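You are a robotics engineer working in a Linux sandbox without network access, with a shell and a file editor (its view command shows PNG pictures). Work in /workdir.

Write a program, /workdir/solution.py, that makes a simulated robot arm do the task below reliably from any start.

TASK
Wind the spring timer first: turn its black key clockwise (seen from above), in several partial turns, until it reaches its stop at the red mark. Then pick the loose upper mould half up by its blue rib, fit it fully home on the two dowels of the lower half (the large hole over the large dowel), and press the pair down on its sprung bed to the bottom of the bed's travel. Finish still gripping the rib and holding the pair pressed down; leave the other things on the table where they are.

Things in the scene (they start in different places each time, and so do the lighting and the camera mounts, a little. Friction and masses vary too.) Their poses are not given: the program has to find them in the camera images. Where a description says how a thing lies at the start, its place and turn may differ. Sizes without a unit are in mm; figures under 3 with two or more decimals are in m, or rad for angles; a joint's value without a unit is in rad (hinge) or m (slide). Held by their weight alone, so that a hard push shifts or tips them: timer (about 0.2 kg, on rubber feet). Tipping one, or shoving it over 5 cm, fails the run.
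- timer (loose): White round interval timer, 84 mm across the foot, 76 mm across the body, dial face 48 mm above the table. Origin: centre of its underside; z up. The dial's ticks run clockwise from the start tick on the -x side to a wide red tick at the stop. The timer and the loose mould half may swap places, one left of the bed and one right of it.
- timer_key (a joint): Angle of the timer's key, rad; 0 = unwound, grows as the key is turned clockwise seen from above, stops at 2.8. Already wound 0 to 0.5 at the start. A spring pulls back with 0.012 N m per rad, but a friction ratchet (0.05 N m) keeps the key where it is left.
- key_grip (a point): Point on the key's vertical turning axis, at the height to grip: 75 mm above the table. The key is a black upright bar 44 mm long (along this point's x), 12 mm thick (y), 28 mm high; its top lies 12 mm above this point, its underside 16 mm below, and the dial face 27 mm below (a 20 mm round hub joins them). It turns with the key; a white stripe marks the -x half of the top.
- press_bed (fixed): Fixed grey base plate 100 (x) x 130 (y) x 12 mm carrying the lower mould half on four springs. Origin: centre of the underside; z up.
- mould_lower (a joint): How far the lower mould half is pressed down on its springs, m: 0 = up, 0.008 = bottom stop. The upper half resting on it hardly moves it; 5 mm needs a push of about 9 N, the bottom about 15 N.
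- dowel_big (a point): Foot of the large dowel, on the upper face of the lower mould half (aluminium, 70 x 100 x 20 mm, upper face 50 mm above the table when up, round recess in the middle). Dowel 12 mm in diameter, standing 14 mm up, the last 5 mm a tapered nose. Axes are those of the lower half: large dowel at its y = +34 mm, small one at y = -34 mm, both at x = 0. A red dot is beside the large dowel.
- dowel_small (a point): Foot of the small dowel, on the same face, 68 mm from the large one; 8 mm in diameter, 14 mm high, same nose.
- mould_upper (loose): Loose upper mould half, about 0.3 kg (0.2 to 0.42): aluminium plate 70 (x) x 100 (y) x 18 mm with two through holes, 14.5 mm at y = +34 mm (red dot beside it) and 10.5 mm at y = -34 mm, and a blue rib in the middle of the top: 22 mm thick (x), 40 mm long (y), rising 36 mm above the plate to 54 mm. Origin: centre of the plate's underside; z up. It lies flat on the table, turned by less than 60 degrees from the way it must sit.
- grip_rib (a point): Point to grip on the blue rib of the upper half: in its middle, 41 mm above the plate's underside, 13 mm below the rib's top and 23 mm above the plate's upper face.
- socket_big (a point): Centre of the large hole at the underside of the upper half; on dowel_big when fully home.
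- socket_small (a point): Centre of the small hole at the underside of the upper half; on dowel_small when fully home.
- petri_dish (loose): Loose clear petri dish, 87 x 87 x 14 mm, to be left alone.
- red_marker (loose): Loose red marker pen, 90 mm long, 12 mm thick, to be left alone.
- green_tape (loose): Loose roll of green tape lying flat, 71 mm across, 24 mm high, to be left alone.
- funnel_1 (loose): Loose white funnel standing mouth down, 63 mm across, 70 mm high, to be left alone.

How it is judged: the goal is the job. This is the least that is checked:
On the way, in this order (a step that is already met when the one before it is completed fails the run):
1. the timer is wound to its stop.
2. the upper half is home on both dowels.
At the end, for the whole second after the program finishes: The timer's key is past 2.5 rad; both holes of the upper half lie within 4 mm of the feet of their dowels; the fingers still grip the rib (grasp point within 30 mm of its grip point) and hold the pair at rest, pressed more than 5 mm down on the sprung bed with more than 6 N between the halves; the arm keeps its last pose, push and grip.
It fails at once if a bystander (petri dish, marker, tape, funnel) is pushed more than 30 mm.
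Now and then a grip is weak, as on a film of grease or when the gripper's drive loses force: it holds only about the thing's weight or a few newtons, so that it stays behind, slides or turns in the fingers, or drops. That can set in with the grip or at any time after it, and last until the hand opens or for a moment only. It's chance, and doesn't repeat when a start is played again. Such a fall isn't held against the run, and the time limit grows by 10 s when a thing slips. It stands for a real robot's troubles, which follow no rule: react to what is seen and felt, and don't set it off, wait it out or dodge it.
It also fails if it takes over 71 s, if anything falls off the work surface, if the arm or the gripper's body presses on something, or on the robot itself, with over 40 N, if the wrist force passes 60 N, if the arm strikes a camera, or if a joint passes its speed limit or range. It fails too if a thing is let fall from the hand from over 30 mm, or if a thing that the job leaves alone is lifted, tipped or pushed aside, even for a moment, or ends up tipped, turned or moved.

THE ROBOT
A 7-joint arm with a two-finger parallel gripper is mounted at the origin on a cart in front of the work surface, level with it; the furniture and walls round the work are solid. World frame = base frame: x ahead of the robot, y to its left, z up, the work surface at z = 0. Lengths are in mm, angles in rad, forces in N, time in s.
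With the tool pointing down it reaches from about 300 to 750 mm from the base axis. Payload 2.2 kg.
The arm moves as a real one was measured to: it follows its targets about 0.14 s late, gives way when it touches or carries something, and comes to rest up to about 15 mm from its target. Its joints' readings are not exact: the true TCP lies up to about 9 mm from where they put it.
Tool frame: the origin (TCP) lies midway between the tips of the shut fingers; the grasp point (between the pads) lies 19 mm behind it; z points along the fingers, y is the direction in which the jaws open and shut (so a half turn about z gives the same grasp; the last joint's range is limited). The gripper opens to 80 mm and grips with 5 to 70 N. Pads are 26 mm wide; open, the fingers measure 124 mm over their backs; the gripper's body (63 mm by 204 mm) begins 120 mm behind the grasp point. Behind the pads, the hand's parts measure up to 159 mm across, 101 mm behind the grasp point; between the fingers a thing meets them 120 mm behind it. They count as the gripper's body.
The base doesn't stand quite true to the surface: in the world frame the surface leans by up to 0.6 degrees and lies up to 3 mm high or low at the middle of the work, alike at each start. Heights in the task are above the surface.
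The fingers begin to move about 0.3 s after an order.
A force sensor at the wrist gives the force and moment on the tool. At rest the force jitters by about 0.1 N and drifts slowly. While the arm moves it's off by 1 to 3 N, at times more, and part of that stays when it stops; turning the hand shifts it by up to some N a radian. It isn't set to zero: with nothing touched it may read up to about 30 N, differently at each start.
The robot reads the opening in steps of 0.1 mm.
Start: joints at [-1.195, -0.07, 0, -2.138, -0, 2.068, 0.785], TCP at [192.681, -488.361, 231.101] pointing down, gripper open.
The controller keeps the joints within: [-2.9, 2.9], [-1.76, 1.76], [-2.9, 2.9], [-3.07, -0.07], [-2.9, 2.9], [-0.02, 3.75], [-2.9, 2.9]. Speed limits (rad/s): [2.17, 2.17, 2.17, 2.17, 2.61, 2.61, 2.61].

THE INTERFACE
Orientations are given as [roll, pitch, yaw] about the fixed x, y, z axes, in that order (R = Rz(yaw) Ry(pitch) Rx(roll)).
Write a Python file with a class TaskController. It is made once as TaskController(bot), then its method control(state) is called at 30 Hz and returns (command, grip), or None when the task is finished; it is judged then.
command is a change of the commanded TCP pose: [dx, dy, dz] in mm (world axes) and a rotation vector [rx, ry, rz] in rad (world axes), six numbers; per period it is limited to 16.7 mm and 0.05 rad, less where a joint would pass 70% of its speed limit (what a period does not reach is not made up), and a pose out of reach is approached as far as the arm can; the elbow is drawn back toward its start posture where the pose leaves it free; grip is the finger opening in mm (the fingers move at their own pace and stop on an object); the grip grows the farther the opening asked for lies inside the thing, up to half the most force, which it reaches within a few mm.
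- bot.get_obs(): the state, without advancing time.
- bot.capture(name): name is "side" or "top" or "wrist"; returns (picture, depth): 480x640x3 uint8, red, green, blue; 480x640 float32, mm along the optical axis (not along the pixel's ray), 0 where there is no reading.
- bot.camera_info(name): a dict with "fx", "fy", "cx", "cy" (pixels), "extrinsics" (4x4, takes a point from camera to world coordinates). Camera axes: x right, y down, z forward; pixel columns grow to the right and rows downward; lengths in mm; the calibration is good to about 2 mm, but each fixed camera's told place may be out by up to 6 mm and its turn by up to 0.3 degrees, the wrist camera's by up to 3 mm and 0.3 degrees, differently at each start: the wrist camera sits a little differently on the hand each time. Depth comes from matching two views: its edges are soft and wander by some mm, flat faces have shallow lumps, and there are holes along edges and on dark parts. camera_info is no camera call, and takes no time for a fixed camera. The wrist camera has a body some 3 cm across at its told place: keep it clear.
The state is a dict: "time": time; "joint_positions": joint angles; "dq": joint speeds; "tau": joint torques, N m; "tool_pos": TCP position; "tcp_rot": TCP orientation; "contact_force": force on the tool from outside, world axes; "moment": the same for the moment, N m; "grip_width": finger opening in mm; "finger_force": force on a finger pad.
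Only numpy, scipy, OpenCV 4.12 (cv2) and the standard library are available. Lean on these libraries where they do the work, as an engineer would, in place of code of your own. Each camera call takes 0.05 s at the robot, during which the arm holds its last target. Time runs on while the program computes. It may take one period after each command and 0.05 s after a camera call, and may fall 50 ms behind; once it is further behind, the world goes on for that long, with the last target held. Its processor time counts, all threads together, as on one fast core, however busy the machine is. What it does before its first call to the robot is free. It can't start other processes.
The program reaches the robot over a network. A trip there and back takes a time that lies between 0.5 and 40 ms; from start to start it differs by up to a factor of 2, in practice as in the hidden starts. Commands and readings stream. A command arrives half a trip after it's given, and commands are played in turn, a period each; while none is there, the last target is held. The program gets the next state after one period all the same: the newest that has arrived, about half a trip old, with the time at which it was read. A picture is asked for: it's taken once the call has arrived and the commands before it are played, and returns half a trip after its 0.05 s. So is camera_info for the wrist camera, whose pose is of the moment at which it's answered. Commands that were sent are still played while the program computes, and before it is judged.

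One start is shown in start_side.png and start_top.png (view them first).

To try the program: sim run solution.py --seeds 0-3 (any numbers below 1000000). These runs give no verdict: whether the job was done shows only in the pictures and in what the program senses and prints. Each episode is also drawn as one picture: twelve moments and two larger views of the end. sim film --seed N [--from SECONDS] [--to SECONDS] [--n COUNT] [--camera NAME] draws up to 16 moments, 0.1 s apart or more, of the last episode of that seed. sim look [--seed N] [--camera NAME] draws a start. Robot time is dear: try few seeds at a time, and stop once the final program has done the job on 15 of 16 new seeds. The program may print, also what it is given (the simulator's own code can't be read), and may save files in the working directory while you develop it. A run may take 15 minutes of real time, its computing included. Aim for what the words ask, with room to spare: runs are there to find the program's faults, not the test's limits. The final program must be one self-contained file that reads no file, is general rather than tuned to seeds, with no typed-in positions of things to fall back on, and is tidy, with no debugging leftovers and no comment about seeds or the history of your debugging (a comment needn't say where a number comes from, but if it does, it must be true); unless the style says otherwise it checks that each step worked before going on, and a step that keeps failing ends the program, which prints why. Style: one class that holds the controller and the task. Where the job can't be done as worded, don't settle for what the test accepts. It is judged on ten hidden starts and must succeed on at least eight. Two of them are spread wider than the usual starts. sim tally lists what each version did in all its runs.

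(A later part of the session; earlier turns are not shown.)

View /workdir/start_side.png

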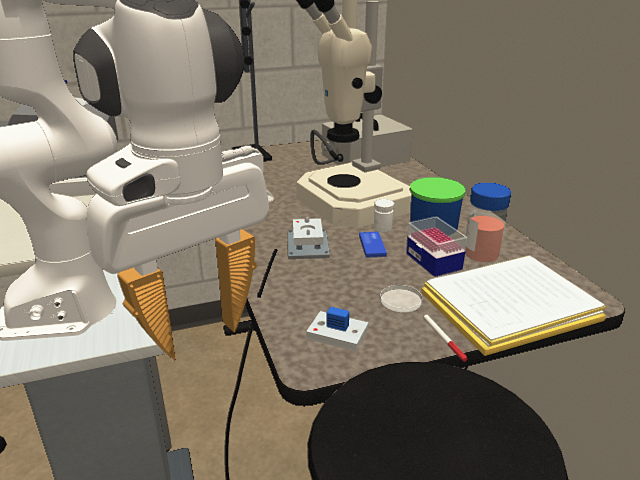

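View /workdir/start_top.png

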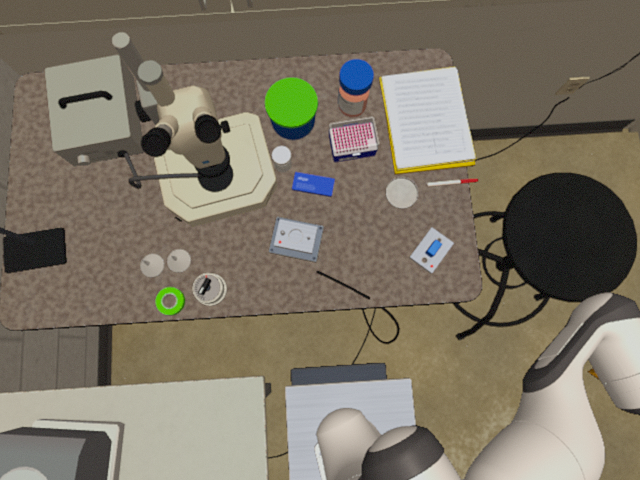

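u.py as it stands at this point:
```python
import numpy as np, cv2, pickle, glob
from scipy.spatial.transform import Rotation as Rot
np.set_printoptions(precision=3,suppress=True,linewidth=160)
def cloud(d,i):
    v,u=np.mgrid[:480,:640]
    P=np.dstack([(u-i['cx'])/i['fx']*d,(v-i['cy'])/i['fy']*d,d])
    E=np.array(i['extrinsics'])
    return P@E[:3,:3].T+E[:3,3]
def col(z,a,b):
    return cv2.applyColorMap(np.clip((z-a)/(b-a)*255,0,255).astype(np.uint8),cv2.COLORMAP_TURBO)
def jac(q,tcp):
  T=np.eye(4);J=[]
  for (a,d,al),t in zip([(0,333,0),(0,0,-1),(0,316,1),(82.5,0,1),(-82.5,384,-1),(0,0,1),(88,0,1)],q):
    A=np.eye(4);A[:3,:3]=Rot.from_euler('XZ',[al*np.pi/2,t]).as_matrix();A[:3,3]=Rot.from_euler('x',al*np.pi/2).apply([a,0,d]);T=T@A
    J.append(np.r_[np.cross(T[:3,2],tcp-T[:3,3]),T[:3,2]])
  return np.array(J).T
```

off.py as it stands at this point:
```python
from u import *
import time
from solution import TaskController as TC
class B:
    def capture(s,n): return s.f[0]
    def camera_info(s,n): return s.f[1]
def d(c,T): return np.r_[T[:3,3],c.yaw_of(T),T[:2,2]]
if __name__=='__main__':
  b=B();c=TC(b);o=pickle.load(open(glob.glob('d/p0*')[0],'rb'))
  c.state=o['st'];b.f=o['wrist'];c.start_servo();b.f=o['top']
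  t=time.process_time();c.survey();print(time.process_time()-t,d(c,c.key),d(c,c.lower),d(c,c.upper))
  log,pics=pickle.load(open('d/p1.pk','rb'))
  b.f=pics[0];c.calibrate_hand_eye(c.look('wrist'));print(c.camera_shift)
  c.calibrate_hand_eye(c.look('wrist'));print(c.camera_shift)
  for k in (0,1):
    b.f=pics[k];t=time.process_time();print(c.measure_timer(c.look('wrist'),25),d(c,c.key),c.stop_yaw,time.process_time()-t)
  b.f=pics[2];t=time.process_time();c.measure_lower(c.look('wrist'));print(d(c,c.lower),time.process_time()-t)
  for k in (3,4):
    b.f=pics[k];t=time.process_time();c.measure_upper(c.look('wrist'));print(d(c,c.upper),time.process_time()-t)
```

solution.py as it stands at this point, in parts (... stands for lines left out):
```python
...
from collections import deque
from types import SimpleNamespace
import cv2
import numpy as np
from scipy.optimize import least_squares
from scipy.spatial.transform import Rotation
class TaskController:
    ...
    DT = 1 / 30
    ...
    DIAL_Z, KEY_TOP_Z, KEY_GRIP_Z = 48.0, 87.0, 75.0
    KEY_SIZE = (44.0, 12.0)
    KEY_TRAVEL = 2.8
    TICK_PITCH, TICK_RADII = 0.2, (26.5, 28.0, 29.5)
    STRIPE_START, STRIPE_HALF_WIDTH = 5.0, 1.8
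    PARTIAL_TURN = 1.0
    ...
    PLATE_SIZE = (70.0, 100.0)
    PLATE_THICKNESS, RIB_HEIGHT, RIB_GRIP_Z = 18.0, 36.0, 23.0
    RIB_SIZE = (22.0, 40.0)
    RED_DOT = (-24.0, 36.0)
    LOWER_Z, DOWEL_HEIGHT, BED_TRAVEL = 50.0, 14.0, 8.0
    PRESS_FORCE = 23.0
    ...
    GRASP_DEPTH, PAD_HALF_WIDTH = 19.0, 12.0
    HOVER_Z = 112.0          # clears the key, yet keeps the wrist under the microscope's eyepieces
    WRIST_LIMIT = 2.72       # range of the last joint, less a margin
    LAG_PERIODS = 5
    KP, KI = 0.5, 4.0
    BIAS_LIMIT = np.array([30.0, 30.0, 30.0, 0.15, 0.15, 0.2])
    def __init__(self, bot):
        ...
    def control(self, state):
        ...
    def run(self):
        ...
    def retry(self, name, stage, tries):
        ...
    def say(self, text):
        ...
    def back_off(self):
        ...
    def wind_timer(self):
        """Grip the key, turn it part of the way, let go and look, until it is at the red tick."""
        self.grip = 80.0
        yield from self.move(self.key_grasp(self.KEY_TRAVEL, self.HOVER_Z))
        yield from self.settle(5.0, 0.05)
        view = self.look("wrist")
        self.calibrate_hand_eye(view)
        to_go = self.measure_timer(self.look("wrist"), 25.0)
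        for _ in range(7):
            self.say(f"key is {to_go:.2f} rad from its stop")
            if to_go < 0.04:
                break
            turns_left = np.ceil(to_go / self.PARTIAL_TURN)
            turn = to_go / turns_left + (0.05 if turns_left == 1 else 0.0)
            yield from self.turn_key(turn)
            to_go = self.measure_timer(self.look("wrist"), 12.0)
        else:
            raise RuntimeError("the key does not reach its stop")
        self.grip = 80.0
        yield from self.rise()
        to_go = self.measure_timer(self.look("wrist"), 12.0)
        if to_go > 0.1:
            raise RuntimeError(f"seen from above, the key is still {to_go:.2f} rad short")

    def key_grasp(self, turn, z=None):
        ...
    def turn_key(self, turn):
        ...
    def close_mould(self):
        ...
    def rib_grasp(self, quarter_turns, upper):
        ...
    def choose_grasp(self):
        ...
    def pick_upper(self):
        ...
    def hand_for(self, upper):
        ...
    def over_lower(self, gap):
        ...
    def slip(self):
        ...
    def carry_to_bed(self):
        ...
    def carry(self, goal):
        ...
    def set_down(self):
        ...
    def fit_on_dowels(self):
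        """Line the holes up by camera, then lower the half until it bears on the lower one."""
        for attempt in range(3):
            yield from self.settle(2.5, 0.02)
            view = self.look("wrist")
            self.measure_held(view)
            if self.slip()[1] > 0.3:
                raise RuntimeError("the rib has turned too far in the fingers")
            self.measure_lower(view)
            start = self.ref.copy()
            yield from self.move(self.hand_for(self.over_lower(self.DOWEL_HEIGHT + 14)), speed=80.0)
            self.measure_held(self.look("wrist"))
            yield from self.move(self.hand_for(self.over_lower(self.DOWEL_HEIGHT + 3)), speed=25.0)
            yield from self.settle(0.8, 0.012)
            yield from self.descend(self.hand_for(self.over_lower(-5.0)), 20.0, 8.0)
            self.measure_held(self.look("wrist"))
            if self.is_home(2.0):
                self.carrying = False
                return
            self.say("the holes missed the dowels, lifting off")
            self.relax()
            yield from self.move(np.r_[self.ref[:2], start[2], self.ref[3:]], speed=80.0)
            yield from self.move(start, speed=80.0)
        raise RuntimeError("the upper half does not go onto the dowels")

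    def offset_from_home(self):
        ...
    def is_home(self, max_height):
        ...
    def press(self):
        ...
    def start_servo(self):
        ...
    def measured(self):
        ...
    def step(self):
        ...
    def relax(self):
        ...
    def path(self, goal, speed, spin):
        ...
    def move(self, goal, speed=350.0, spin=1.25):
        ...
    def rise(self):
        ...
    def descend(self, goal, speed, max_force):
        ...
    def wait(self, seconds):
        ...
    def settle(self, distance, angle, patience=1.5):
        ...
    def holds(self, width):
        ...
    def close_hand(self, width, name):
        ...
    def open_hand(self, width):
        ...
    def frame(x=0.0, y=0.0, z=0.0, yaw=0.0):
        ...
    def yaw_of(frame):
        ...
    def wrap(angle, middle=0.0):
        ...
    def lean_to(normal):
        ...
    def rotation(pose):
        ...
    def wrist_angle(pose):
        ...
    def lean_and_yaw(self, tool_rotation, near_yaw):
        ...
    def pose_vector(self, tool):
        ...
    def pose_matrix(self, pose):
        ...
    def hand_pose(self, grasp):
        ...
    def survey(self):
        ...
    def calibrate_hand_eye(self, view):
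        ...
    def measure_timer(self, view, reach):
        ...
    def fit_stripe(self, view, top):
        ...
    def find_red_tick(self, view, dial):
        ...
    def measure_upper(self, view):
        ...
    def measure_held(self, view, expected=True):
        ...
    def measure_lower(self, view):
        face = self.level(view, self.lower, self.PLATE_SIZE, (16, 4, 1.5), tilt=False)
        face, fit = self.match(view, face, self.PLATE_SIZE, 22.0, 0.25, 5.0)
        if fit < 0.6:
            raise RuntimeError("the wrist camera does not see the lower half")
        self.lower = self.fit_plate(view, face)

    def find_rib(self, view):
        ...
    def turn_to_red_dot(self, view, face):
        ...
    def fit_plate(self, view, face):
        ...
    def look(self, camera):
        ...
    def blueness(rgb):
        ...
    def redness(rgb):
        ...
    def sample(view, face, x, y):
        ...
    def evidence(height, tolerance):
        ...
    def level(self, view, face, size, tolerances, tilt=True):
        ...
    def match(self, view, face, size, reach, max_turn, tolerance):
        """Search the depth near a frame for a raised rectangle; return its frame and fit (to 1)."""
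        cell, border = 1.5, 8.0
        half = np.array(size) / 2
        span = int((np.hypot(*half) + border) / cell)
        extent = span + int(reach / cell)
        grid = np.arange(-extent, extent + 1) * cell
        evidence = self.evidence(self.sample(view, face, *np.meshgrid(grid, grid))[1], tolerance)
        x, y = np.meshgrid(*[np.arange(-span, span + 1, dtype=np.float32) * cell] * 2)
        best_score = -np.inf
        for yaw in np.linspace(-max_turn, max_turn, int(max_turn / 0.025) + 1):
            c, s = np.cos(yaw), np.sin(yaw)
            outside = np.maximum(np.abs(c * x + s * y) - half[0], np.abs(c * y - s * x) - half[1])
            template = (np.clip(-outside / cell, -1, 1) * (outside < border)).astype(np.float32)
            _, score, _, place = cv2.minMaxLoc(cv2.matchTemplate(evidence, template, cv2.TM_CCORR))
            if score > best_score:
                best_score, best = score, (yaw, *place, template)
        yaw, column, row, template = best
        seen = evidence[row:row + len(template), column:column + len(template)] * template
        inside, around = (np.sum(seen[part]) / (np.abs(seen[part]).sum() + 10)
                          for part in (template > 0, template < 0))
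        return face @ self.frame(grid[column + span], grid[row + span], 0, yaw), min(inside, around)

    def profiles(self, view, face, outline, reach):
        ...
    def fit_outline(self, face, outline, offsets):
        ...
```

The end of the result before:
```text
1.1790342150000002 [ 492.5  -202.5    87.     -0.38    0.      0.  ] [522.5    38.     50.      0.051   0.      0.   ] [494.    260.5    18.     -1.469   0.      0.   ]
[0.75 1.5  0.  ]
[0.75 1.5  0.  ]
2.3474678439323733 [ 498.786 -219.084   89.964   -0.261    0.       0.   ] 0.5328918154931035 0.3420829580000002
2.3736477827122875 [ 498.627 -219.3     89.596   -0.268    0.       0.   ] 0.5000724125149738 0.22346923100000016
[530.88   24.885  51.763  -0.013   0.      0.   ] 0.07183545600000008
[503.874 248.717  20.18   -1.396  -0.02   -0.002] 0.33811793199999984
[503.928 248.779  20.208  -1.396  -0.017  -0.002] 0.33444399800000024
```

```bash
cd /workdir; python3 - <<'E'
s=open('solution.py').read()
a=s.index('        best_score = -np.inf'); b=s.index('        seen = evidence[row')
s=s[:a]+'''
        def best_place(yaw):
            c, s = np.float32([np.cos(yaw), np.sin(yaw)])
            outside = np.maximum(np.abs(c * x + s * y) - half[0], np.abs(c * y - s * x) - half[1])
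            template = np.clip(-outside / cell, -1, 1) * (outside < border)
            _, score, _, place = cv2.minMaxLoc(cv2.matchTemplate(evidence, template, cv2.TM_CCORR))
            return score, yaw, place, template

        rough = max(map(best_place, np.linspace(-max_turn, max_turn, int(max_turn / 0.08) + 2)))[1]
        _, yaw, (column, row), template = max(map(best_place, rough + np.linspace(-0.07, 0.07, 6)))
'''+s[b:]
s=s.replace("half = np.array(size) / 2\n        span","half = np.float32(size) / 2\n        span").replace("cell, border = 1.5, 8.0","cell, border = 2.0, 8.0")
s=s.replace('''        view = self.look("wrist")
        self.calibrate_hand_eye(view)
        to_go = self.measure_timer(self.look("wrist"), 25.0)
''','''        first_look, rough = self.stop_yaw is None, self.key[:2, 3]
        if first_look:
            self.calibrate_hand_eye(self.look("wrist"))
        to_go = self.measure_timer(self.look("wrist"), 36.0)
        if first_look:
            # The top camera's error is much the same for all three things.
            for face in (self.upper, self.lower):
                face[:2, 3] += self.key[:2, 3] - rough
''').replace("self.PLATE_SIZE, 22.0, 0.25","self.PLATE_SIZE, 26.0, 0.25")
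open('solution.py','w').write(s)
E
cat > wrap.txt <<'E'

import pickle as _pk, time as _t
_B=TaskController
class TaskController(_B):
    def __init__(s,bot):
        super().__init__(bot); s.L=[]; s.V=[]; s.M=[]
    def look(s,c):
        v=super().look(c)
        s.V.append((s.state['time'],c,v.rgb.astype(np.uint8),v.depth,v.pose.copy(),v.lens,getattr(v,'tool',None))); return v
    def note(s,n,T):
        s.M.append('%5.1f %-6s %s'%(s.state['time'],n,np.array2string(np.r_[T[:3,3],s.yaw_of(T),T[:2,2]],precision=3,suppress_small=True)))
    def measure_timer(s,*a):
        r=super().measure_timer(*a); s.note('key',s.key); s.M[-1]+=' stop %.3f togo %.3f'%(s.stop_yaw,r); return r
    def measure_upper(s,*a,**k):
        super().measure_upper(*a,**k); s.note('upper',s.upper)
    def measure_held(s,*a,**k):
        super().measure_held(*a,**k); s.M.pop(); s.note('hold',s.hold); s.M[-1]+=' home %.1f %.1f'%s.offset_from_home()
    def measure_lower(s,*a):
        super().measure_lower(*a); s.note('lower',s.lower)
    def say(s,t):
        s.M.append('%5.1f SAY %s'%(s.state['time'],t)); super().say(t)
    def control(s,st):
        try: r=super().control(st)
        except Exception:
            import traceback; traceback.print_exc(); print(traceback.format_exc()); r=None
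        g=s.task; n=[]
        while g is not None and hasattr(g,'gi_code'): n.append(g.gi_code.co_name); g=g.gi_yieldfrom
        s.L.append((st,s.ref.copy(),s.measured(),s.sent.copy(),s.grip,'/'.join(n[3:])))
        if r is None or st['time']>69:
            f='d/r_%d.pk'%_t.time_ns(); _pk.dump((s.L,s.V,s.M),open(f,'wb')); print(f); return None
        return r
E
cat > go.sh <<'E'
cat solution.py wrap.txt > dev.py; sim run dev.py --seeds $1
E
cat > show.py <<'E'
from u import *
import sys
f=sorted(glob.glob('d/r_*'))[int(sys.argv[1])] if sys.argv[1][0]=='-' else glob.glob('d/r_*%s*'%sys.argv[1])[0]
L,V,M=pickle.load(open(f,'rb'))
if len(sys.argv)==2: print('\n'.join(M))
elif sys.argv[2]=='v':
  a,b=map(float,sys.argv[3:5]);I=[]
  for t,c,im,*_ in V:
    if a<=t<=b:
      im=im[...,::-1].copy();cv2.putText(im,'%.1f'%t,(10,30),0,1,(0,0,255),2);I.append(im)
  n=4 if len(I)>9 else 3
  while len(I)%n: I.append(I[0]*0)
  m=np.vstack([np.hstack(I[k:k+n]) for k in range(0,len(I),n)]);cv2.imwrite('m.png',cv2.resize(m,None,fx=1800/m.shape[1],fy=1800/m.shape[1],interpolation=cv2.INTER_AREA))
else:
  a,b,n=map(float,sys.argv[2:5])
  F=lambda v,f:' '.join(f%x for x in v)
  for st,ref,me,sent,g,nm in [l for l in L if a<=l[0]['time']<=b][::int(n)]:
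    print('%.2f'%st['time'],F(me[:3],'%.1f'),'%.2f'%me[5],'|e',F((ref-me)[:3],'%.1f'),F((ref-me)[3:]*1e3,'%.0f'),'|g',F((sent-me)[:3],'%.0f'),'|F',F(st['contact_force'],'%.1f'),'Mz %.3f'%st['moment'][2],'w %.1f %.0f'%(st['grip_width'],st['finger_force']),nm)
E
OMP_NUM_THREADS=1 python3 off.py; sh go.sh 1; python3 show.py -1
```

```text
0.4407668269999999 [ 492.5  -202.5    87.     -0.38    0.      0.  ] [522.5    37.5    50.      0.042   0.      0.   ] [494.5   259.5    18.     -1.456   0.      0.   ]
[0.75 1.5  0.  ]
[0.75 1.5  0.  ]
2.3474678439323733 [ 498.714 -219.044   89.962   -0.26     0.       0.   ] 0.5344449817904526 0.18689924099999988
2.3736477827122884 [ 498.688 -219.35    89.603   -0.267    0.       0.   ] 0.5014443327823446 0.17413754800000003
[530.863  24.917  51.76   -0.013   0.      0.   ] 0.09736630199999996
[503.885 248.718  20.181  -1.396  -0.02   -0.002] 0.19184234199999994
[503.952 248.786  20.209  -1.396  -0.017  -0.002] 0.1779453430000002
seed 1: ran (70.48 s, 0.47 s of it while the program computed)
  peaks (forces smoothed over 0.04 s; joint_speed as a share of its limit): {'wrist_N': 6.2, 'joint_speed': 0.5}
  printed:
    [  4.4 s] key is 2.38 rad from its stop
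    [ 10.8 s] key is 2.46 rad from its stop
    [ 15.5 s] key is 2.50 rad from its stop
    [ 20.1 s] key is 2.38 rad from its stop
    [ 25.0 s] key is 2.39 rad from its stop
    [ 29.0 s] key is 2.38 rad from its stop
    [ 32.7 s] key is 2.53 rad from its stop
    [ 44.2 s] winding the timer: the key does not reach its stop
    [ 46.6 s] key is 2.38 rad from its stop
    [ 52.8 s] key is 2.36 rad from its stop
    [ 56.5 s] key is 2.36 rad from its stop
    [ 60.1 s] key is 2.38 rad from its stop
    d/r_1799218171748566189.pk
seed 1 drawn, picture: /workdir/pics/film_4_1.png
1 run
  4.4 key    [ 498.758 -219.063   89.656   -0.264    0.       0.   ] stop 0.495 togo 2.382
  4.4 SAY key is 2.38 rad from its stop
  7.1 key    [ 498.504 -218.532   89.58    -0.273    0.       0.   ] stop 0.477 togo 2.391
 10.8 key    [ 495.997 -216.432   89.36    -1.073    0.       0.   ] stop -0.392 togo 2.461
 10.8 SAY key is 2.46 rad from its stop
 15.5 key    [ 493.44  -218.001   89.212   -1.85     0.       0.   ] stop -1.204 togo 2.496
 15.5 SAY key is 2.50 rad from its stop
 20.1 key    [ 487.358 -222.125   89.384   -2.736    0.       0.   ] stop -1.976 togo 2.382
 20.1 SAY key is 2.38 rad from its stop
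 25.0 key    [ 487.773 -218.984   89.335    2.745    0.       0.   ] stop 3.495 togo 2.391
 25.0 SAY key is 2.39 rad from its stop
 29.0 key    [ 485.501 -223.347   89.296    1.938    0.       0.   ] stop 2.698 togo 2.382
 29.0 SAY key is 2.38 rad from its stop
 32.7 key    [ 481.066 -231.765   89.16     1.153    0.       0.   ] stop 1.764 togo 2.531
 32.7 SAY key is 2.53 rad from its stop
 39.7 key    [ 483.24  -227.326   89.228    1.138    0.       0.   ] stop 1.915 togo 2.365
 44.2 key    [ 483.228 -227.734   89.273    0.278    0.       0.   ] stop 1.054 togo 2.365
 44.2 SAY winding the timer: the key does not reach its stop
 46.6 key    [ 482.766 -228.111   89.134    0.298    0.       0.   ] stop 1.058 togo 2.382
 46.6 SAY key is 2.38 rad from its stop
 48.9 key    [ 483.201 -227.529   89.251    0.289    0.       0.   ] stop 1.057 togo 2.374
 52.8 key    [ 481.574 -228.94    89.255   -0.533    0.       0.   ] stop 0.244 togo 2.365
 52.8 SAY key is 2.36 rad from its stop
 56.5 key    [ 481.036 -230.287   89.209   -1.32     0.       0.   ] stop -0.544 togo 2.365
 56.5 SAY key is 2.36 rad from its stop
 60.1 key    [ 480.829 -231.145   89.212   -2.091    0.       0.   ] stop -1.332 togo 2.382
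 60.1 SAY key is 2.38 rad from its stop
 67.2 key    [ 480.833 -231.398   89.164   -2.084    0.       0.   ] stop -1.342 togo 2.400
```

```bash
cd /workdir; python3 show.py -1 3 12.5 3; python3 show.py -1 v 4 34
```

View /workdir/m.png

```text
3.02 417.1 -271.7 142.6 1.78 |e 17.0 13.5 -7.3 -1 4 209 |g 26 12 -8 |F -5.1 4.7 -1.9 Mz 0.080 w 80.0 0 move
3.12 427.3 -262.9 139.0 1.90 |e 16.3 13.8 -7.5 -2 5 210 |g 25 12 -9 |F -5.0 4.1 -1.4 Mz 0.082 w 80.0 0 move
3.22 437.4 -253.8 134.5 2.02 |e 15.7 13.7 -6.8 -5 5 211 |g 24 11 -9 |F -5.7 4.4 -2.5 Mz 0.082 w 80.0 0 move
3.32 447.3 -244.4 129.9 2.15 |e 15.2 13.3 -5.9 -9 5 212 |g 24 10 -7 |F -7.1 3.7 -2.4 Mz 0.079 w 80.0 0 move
3.42 456.8 -235.5 125.7 2.27 |e 15.1 13.4 -5.5 -9 4 211 |g 23 9 -6 |F -6.2 3.3 -1.2 Mz 0.079 w 80.0 0 move
3.52 465.9 -227.1 122.2 2.40 |e 14.7 13.3 -5.5 -6 2 200 |g 23 9 -6 |F -9.1 2.5 -1.6 Mz 0.074 w 80.0 0 move
3.62 474.9 -218.7 119.1 2.52 |e 12.3 11.2 -5.0 -4 1 167 |g 21 7 -6 |F -7.3 1.7 -2.9 Mz 0.089 w 80.0 0 move
3.72 483.0 -211.0 116.0 2.62 |e 8.0 7.1 -3.4 -3 1 111 |g 16 3 -5 |F -7.5 1.8 -1.9 Mz 0.092 w 80.0 0 move
3.82 489.3 -205.2 113.2 2.70 |e 3.0 2.6 -1.1 -3 -0 50 |g 11 -2 -2 |F -7.1 1.6 -2.3 Mz 0.096 w 80.0 0 move
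3.92 493.1 -202.2 111.2 2.75 |e -0.6 -0.3 0.8 -3 -1 6 |g 6 -6 1 |F -8.2 1.3 -2.5 Mz 0.093 w 80.0 0 move
4.02 494.5 -201.4 110.4 2.77 |e -2.0 -1.1 1.6 -3 -1 -12 |g 4 -7 2 |F -8.0 1.0 -2.2 Mz 0.077 w 80.0 0 settle
4.12 494.6 -201.9 110.5 2.77 |e -2.1 -0.6 1.5 -2 -1 -15 |g 3 -6 3 |F -7.9 0.9 -1.9 Mz 0.077 w 80.0 0 settle
4.22 494.2 -203.1 110.5 2.77 |e -1.7 0.6 1.5 -2 -1 -13 |g 3 -5 3 |F -8.1 0.4 -2.0 Mz 0.082 w 80.0 0 settle
4.32 493.9 -203.9 110.5 2.76 |e -1.4 1.4 1.5 -1 -2 -11 |g 3 -3 4 |F -8.0 0.7 -1.9 Mz 0.072 w 80.0 0 settle
4.54 494.0 -203.6 110.4 2.77 |e -1.4 0.8 1.4 0 -2 -10 |g 2 -3 5 |F -8.1 0.7 -2.0 Mz 0.072 w 80.0 0 turn_key/move
4.64 494.1 -203.4 110.4 2.77 |e 1.5 -7.3 -3.4 0 -2 49 |g 4 -11 1 |F -8.1 0.8 -1.8 Mz 0.073 w 80.0 0 turn_key/move
4.74 494.3 -205.0 110.5 2.78 |e 4.3 -13.8 -8.3 2 0 92 |g 7 -17 -5 |F -7.4 1.5 -1.7 Mz 0.034 w 80.0 0 turn_key/move
4.84 494.3 -210.1 109.9 2.82 |e 4.4 -9.0 -7.9 3 3 53 |g 9 -16 -8 |F -7.8 0.8 -1.4 Mz 0.084 w 79.3 0 turn_key/move
4.94 494.6 -215.9 107.5 2.85 |e 4.1 -3.2 -5.7 3 3 23 |g 11 -11 -9 |F -8.2 -0.1 -1.4 Mz 0.077 w 71.5 0 turn_key/move
5.04 496.4 -220.2 103.7 2.88 |e 2.4 1.1 -3.6 1 2 1 |g 10 -5 -6 |F -8.5 -0.0 -1.6 Mz 0.079 w 61.8 0 turn_key/move
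5.14 498.5 -221.5 99.7 2.88 |e 0.3 2.5 -3.9 -2 0 -3 |g 7 -2 -4 |F -7.6 -0.4 -1.6 Mz 0.061 w 51.8 0 turn_key/move
5.24 500.1 -220.5 96.5 2.88 |e -1.3 1.5 -7.3 -3 -0 -6 |g 4 -3 -6 |F -7.9 0.5 -2.3 Mz 0.055 w 45.1 0 turn_key/move
5.34 501.3 -219.1 93.8 2.89 |e -2.6 0.1 -12.2 -3 0 -9 |g 2 -5 -12 |F -8.3 0.0 -1.6 Mz 0.075 w 44.1 0 turn_key/move
5.44 502.6 -219.0 90.2 2.89 |e -3.8 -0.0 -16.2 -2 2 -10 |g -2 -5 -19 |F -7.8 0.1 -1.3 Mz 0.065 w 44.0 0 turn_key/move
5.54 502.7 -220.0 83.4 2.89 |e -4.0 1.0 -16.5 -1 3 -10 |g -3 -3 -21 |F -7.1 -0.1 -0.9 Mz 0.065 w 44.0 0 turn_key/move
5.64 501.3 -220.7 73.5 2.89 |e -2.6 1.7 -11.8 -2 2 -9 |g -3 -1 -16 |F -7.5 0.1 -1.9 Mz 0.073 w 44.0 0 turn_key/move
5.74 499.6 -220.5 63.6 2.89 |e -0.8 1.5 -4.4 -3 -1 -9 |g -1 -1 -7 |F -8.3 0.3 -2.3 Mz 0.075 w 44.0 0 turn_key/move
5.84 498.9 -219.8 57.0 2.88 |e -0.2 0.8 1.7 -4 -3 -7 |g 0 -2 1 |F -8.1 0.1 -2.5 Mz 0.057 w 44.0 0 turn_key/move
5.94 499.4 -219.2 55.1 2.88 |e -0.6 0.1 3.5 -3 -3 -5 |g -0 -2 5 |F -8.3 0.3 -2.3 Mz 0.073 w 44.0 0 turn_key/settle
6.04 500.1 -219.0 55.2 2.88 |e -1.3 -0.1 3.4 -2 -2 -4 |g -2 -3 6 |F -8.0 -0.0 -1.6 Mz 0.060 w 44.0 0 turn_key/settle
6.14 500.2 -219.1 55.3 2.88 |e -1.4 0.0 3.4 -1 -2 -3 |g -3 -3 7 |F -8.2 0.3 -1.8 Mz 0.077 w 44.0 0 turn_key/settle
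6.24 499.9 -219.6 55.2 2.88 |e -1.2 0.6 3.4 -0 -2 -3 |g -3 -2 9 |F -8.3 0.3 -1.6 Mz 0.071 w 44.0 0 turn_key/settle
6.34 499.8 -220.2 55.3 2.88 |e -1.0 1.1 3.3 1 -2 -2 |g -3 -1 10 |F -8.6 0.2 -2.1 Mz 0.064 w 44.0 0 turn_key/settle
6.44 500.0 -220.5 56.0 2.88 |e -1.2 1.5 2.7 2 -1 -2 |g -4 1 10 |F -8.2 0.3 -1.9 Mz 0.064 w 44.0 0 turn_key/settle
6.54 500.5 -220.7 57.1 2.88 |e -1.8 1.6 1.6 3 0 -2 |g -5 1 9 |F -7.9 0.3 -2.0 Mz 0.060 w 44.0 0 turn_key/settle
6.64 501.1 -220.7 58.2 2.88 |e -2.3 1.7 0.5 4 2 -2 |g -7 2 8 |F -7.9 0.2 -1.7 Mz 0.060 w 44.0 0 turn_key/settle
6.74 501.3 -220.8 58.7 2.88 |e -2.6 1.8 -0.1 5 3 -2 |g -8 3 7 |F -7.9 0.1 -1.6 Mz 0.071 w 44.0 0 turn_key/settle
6.84 500.9 -220.9 58.6 2.88 |e -2.2 1.8 0.1 6 2 -2 |g -9 4 7 |F -8.0 0.4 -2.1 Mz 0.062 w 44.0 0 turn_key/settle
6.94 500.1 -220.8 58.2 2.88 |e -1.3 1.8 0.5 5 1 -2 |g -8 4 8 |F -7.8 0.4 -1.8 Mz 0.074 w 44.0 0 turn_key/settle
7.04 499.4 -220.7 57.9 2.88 |e -0.6 1.6 0.7 5 -0 -2 |g -7 5 9 |F -7.7 0.2 -1.9 Mz 0.059 w 44.0 0 turn_key/settle
7.21 499.1 -220.5 58.3 2.88 |e -0.4 1.6 0.3 6 -0 -4 |g -7 5 8 |F -8.1 -0.1 -1.9 Mz 0.069 w 44.0 0 turn_key/move
7.31 499.1 -220.5 58.6 2.88 |e -0.5 1.9 -0.0 6 0 -10 |g -7 6 8 |F -8.1 -0.0 -1.6 Mz 0.072 w 44.0 0 turn_key/move
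7.41 498.9 -220.2 58.6 2.88 |e -0.4 1.7 -0.0 5 0 -7 |g -7 7 8 |F -8.1 -0.2 -1.6 Mz 0.076 w 44.0 0 turn_key/settle
7.51 498.6 -219.6 58.5 2.87 |e -0.1 1.1 0.1 4 -0 -4 |g -7 6 8 |F -8.3 -0.0 -1.6 Mz 0.079 w 44.0 0 turn_key/settle
7.61 498.5 -219.1 58.4 2.87 |e -0.0 0.6 0.2 2 -0 -2 |g -7 5 8 |F -8.2 0.2 -2.0 Mz 0.076 w 44.0 0 turn_key/close_hand
7.71 498.5 -219.1 58.4 2.87 |e 0.0 0.5 0.2 3 -0 -1 |g -7 5 8 |F -7.9 0.2 -1.8 Mz 0.065 w 44.0 0 turn_key/close_hand
7.81 498.5 -219.2 58.4 2.87 |e 0.0 0.6 0.2 3 -0 -1 |g -7 5 8 |F -7.9 0.2 -1.7 Mz 0.063 w 44.0 0 turn_key/close_hand
7.91 498.4 -219.2 58.4 2.87 |e 0.1 0.7 0.2 3 -1 -1 |g -7 6 8 |F -7.9 0.1 -1.7 Mz 0.066 w 43.3 0 turn_key/close_hand
8.01 498.4 -219.3 58.4 2.87 |e 0.1 0.7 0.2 3 -1 -1 |g -7 6 8 |F -7.9 0.1 -1.7 Mz 0.071 w 35.6 0 turn_key/close_hand
8.11 498.4 -219.3 58.4 2.87 |e 0.1 0.8 0.2 3 -1 -1 |g -7 6 8 |F -7.8 0.0 -1.7 Mz 0.077 w 25.9 0 turn_key/close_hand
8.21 498.5 -219.1 58.4 2.87 |e 0.0 0.5 0.2 3 -1 -0 |g -7 5 8 |F -8.0 -0.1 -1.9 Mz 0.064 w 16.0 11 turn_key/close_hand
8.31 498.5 -219.1 58.4 2.87 |e 0.0 0.5 0.2 3 -1 -0 |g -7 5 8 |F -7.8 0.2 -1.7 Mz 0.070 w 13.1 35 turn_key/close_hand
8.41 498.5 -219.1 58.4 2.87 |e 0.0 0.5 0.2 3 -1 -0 |g -7 5 8 |F -7.8 0.0 -1.7 Mz 0.078 w 13.1 35 turn_key/move
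8.51 498.4 -219.1 58.4 2.87 |e 0.1 0.5 0.2 2 -0 -6 |g -7 5 8 |F -7.8 0.1 -1.7 Mz 0.087 w 13.1 35 turn_key/move
8.61 498.4 -219.1 58.4 2.86 |e 0.1 0.5 0.2 1 0 -30 |g -7 5 8 |F -7.9 0.3 -1.8 Mz 0.088 w 13.1 35 turn_key/move
8.71 498.4 -219.1 58.4 2.85 |e 0.1 0.6 0.2 0 1 -71 |g -7 5 8 |F -7.9 0.1 -1.9 Mz 0.105 w 13.1 35 turn_key/move
8.81 498.3 -219.3 58.4 2.82 |e 0.3 0.8 0.2 0 0 -114 |g -7 6 8 |F -7.7 0.3 -1.7 Mz 0.103 w 13.1 35 turn_key/move
8.91 498.1 -219.4 58.4 2.76 |e 0.4 0.8 0.2 1 -0 -144 |g -6 6 8 |F -8.6 0.4 -2.2 Mz 0.106 w 13.1 35 turn_key/move
9.01 498.1 -219.4 58.4 2.69 |e 0.4 0.8 0.2 1 -1 -156 |g -6 6 8 |F -8.0 1.0 -2.5 Mz 0.103 w 13.1 35 turn_key/move
9.11 498.1 -219.3 58.4 2.60 |e 0.4 0.7 0.2 1 -1 -158 |g -6 6 8 |F -8.2 1.1 -1.6 Mz 0.110 w 13.1 35 turn_key/move
9.21 498.2 -219.2 58.5 2.51 |e 0.3 0.7 0.1 1 -0 -156 |g -7 6 8 |F -8.0 2.1 0.0 Mz 0.132 w 12.5 38 turn_key/move
9.31 498.1 -219.2 58.6 2.42 |e 0.4 0.6 -0.0 1 -1 -152 |g -6 5 8 |F -7.3 2.7 -2.1 Mz 0.098 w 12.4 38 turn_key/move
9.41 498.1 -219.2 58.6 2.33 |e 0.4 0.6 -0.0 1 -1 -143 |g -6 5 8 |F -7.4 3.3 -2.6 Mz 0.106 w 12.4 38 turn_key/move
9.51 498.1 -219.2 58.6 2.24 |e 0.4 0.7 -0.0 1 -1 -119 |g -6 6 8 |F -7.2 3.5 -2.0 Mz 0.105 w 12.4 38 turn_key/move
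9.61 498.1 -219.2 58.6 2.17 |e 0.4 0.6 -0.0 1 -1 -79 |g -6 5 8 |F -7.1 3.9 -1.7 Mz 0.096 w 12.4 38 turn_key/move
9.71 498.1 -219.0 58.6 2.11 |e 0.4 0.5 -0.0 0 -1 -36 |g -6 5 8 |F -6.4 4.3 -1.5 Mz 0.099 w 12.4 38 turn_key/move
9.81 498.1 -219.0 58.6 2.08 |e 0.4 0.5 -0.0 0 -0 -6 |g -6 5 8 |F -6.5 3.9 -1.5 Mz 0.098 w 12.4 38 turn_key/move
9.91 498.1 -219.0 58.6 2.07 |e 0.4 0.4 -0.0 -0 -0 8 |g -6 5 8 |F -6.7 4.1 -2.1 Mz 0.102 w 12.4 38 turn_key/wait
10.01 498.1 -219.0 58.6 2.06 |e 0.4 0.5 -0.0 -0 -0 10 |g -6 5 8 |F -6.6 4.0 -2.2 Mz 0.116 w 12.4 38 turn_key/wait
10.11 498.1 -219.0 58.6 2.06 |e 0.4 0.4 -0.0 -0 -0 10 |g -6 5 8 |F -6.7 4.0 -2.0 Mz 0.109 w 12.4 38 turn_key/wait
10.21 498.1 -219.0 58.6 2.06 |e 0.0 -0.0 0.0 -0 -0 -0 |g -6 5 6 |F -6.6 4.0 -2.1 Mz 0.120 w 12.4 38 turn_key/open_hand
10.31 498.1 -219.0 58.6 2.06 |e 0.0 -0.0 0.0 -0 -0 2 |g -6 5 6 |F -6.4 3.9 -1.8 Mz 0.122 w 12.4 38 turn_key/open_hand
10.41 498.1 -219.0 58.6 2.06 |e 0.0 -0.0 0.0 -0 -0 3 |g -6 5 6 |F -6.5 4.0 -1.7 Mz 0.114 w 12.4 38 turn_key/open_hand
10.51 498.1 -219.0 58.6 2.06 |e 0.0 -0.0 0.0 -0 -0 3 |g -6 5 6 |F -6.4 4.0 -1.5 Mz 0.118 w 13.4 27 turn_key/open_hand
10.61 497.8 -218.9 58.4 2.06 |e 0.3 -0.1 0.2 -0 -1 3 |g -5 5 6 |F -6.2 4.2 -1.9 Mz 0.088 w 21.0 0 turn_key/open_hand
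10.71 497.8 -218.9 58.4 2.06 |e 0.3 -0.1 0.2 -0 -1 3 |g -5 5 7 |F -6.4 3.9 -2.0 Mz 0.090 w 30.6 0 turn_key/open_hand
10.81 497.8 -218.9 58.4 2.06 |e 0.3 -0.1 0.2 -0 -1 3 |g -5 4 7 |F -6.4 4.0 -2.0 Mz 0.089 w 40.4 0 turn_key/open_hand
10.97 497.8 -218.9 58.4 2.06 |e -0.0 0.2 0.2 -0 -1 4 |g -5 5 7 |F -6.3 4.0 -1.9 Mz 0.085 w 43.9 0 turn_key/move
11.07 497.8 -218.9 58.4 2.06 |e -1.5 2.1 0.0 -0 -1 7 |g -7 7 7 |F -6.3 3.9 -2.0 Mz 0.084 w 44.0 0 turn_key/move
11.18 497.4 -218.6 58.1 2.06 |e -1.4 2.2 0.3 -1 -1 8 |g -7 7 7 |F -6.3 3.8 -1.7 Mz 0.091 w 44.0 0 turn_key/move
11.28 496.7 -217.8 57.5 2.06 |e -0.7 1.4 0.8 -2 -3 7 |g -7 7 8 |F -6.3 3.9 -2.0 Mz 0.084 w 44.0 0 turn_key/settle
11.38 496.0 -216.6 57.3 2.06 |e 0.0 0.2 1.0 -2 -4 5 |g -6 6 9 |F -6.0 4.1 -1.7 Mz 0.093 w 44.0 0 turn_key/settle
11.47 495.6 -215.6 57.8 2.06 |e 0.4 -0.8 0.6 -3 -4 4 |g -5 4 8 |F -6.1 3.8 -2.0 Mz 0.083 w 44.0 0 turn_key/settle
11.57 495.5 -215.3 58.5 2.06 |e 0.5 -1.1 -0.1 -3 -3 4 |g -5 3 7 |F -6.2 4.0 -1.8 Mz 0.087 w 44.0 0 turn_key/settle
11.68 495.6 -215.3 59.0 2.06 |e 0.4 -1.1 -0.7 -2 -2 4 |g -5 3 6 |F -6.3 3.7 -1.9 Mz 0.082 w 44.0 0 turn_key/settle
11.78 495.6 -215.3 59.0 2.06 |e 0.4 -1.1 -0.7 -2 -2 4 |g -4 2 6 |F -6.3 4.0 -2.0 Mz 0.088 w 44.0 0 turn_key/settle
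11.88 495.5 -215.3 58.9 2.06 |e 0.5 -1.1 -0.6 -2 -2 4 |g -4 2 6 |F -6.4 3.8 -1.9 Mz 0.086 w 44.0 0 turn_key/settle
11.97 495.6 -215.4 58.9 2.06 |e 0.4 -1.1 -0.5 -2 -1 4 |g -4 1 6 |F -6.3 3.6 -1.9 Mz 0.089 w 44.0 0 turn_key/settle
12.07 495.7 -215.4 58.8 2.06 |e 0.3 -1.0 -0.5 -2 -0 4 |g -4 1 6 |F -6.2 3.8 -2.0 Mz 0.081 w 44.0 0 turn_key/settle
12.18 495.8 -215.5 58.8 2.06 |e 0.2 -1.0 -0.5 -1 -0 4 |g -4 2 6 |F -6.3 3.7 -1.9 Mz 0.092 w 44.0 0 turn_key/close_hand
12.28 495.8 -215.5 58.8 2.06 |e 0.2 -1.0 -0.5 -1 -0 4 |g -4 2 6 |F -6.3 3.7 -1.9 Mz 0.090 w 44.0 0 turn_key/close_hand
12.38 495.8 -215.5 58.8 2.06 |e 0.2 -1.0 -0.5 -1 -0 4 |g -4 2 6 |F -6.3 3.7 -1.9 Mz 0.095 w 44.0 0 turn_key/close_hand
12.47 495.8 -215.4 58.8 2.07 |e 0.2 -1.0 -0.5 -1 -0 4 |g -4 2 6 |F -6.3 3.7 -1.8 Mz 0.089 w 41.2 0 turn_key/close_hand
```

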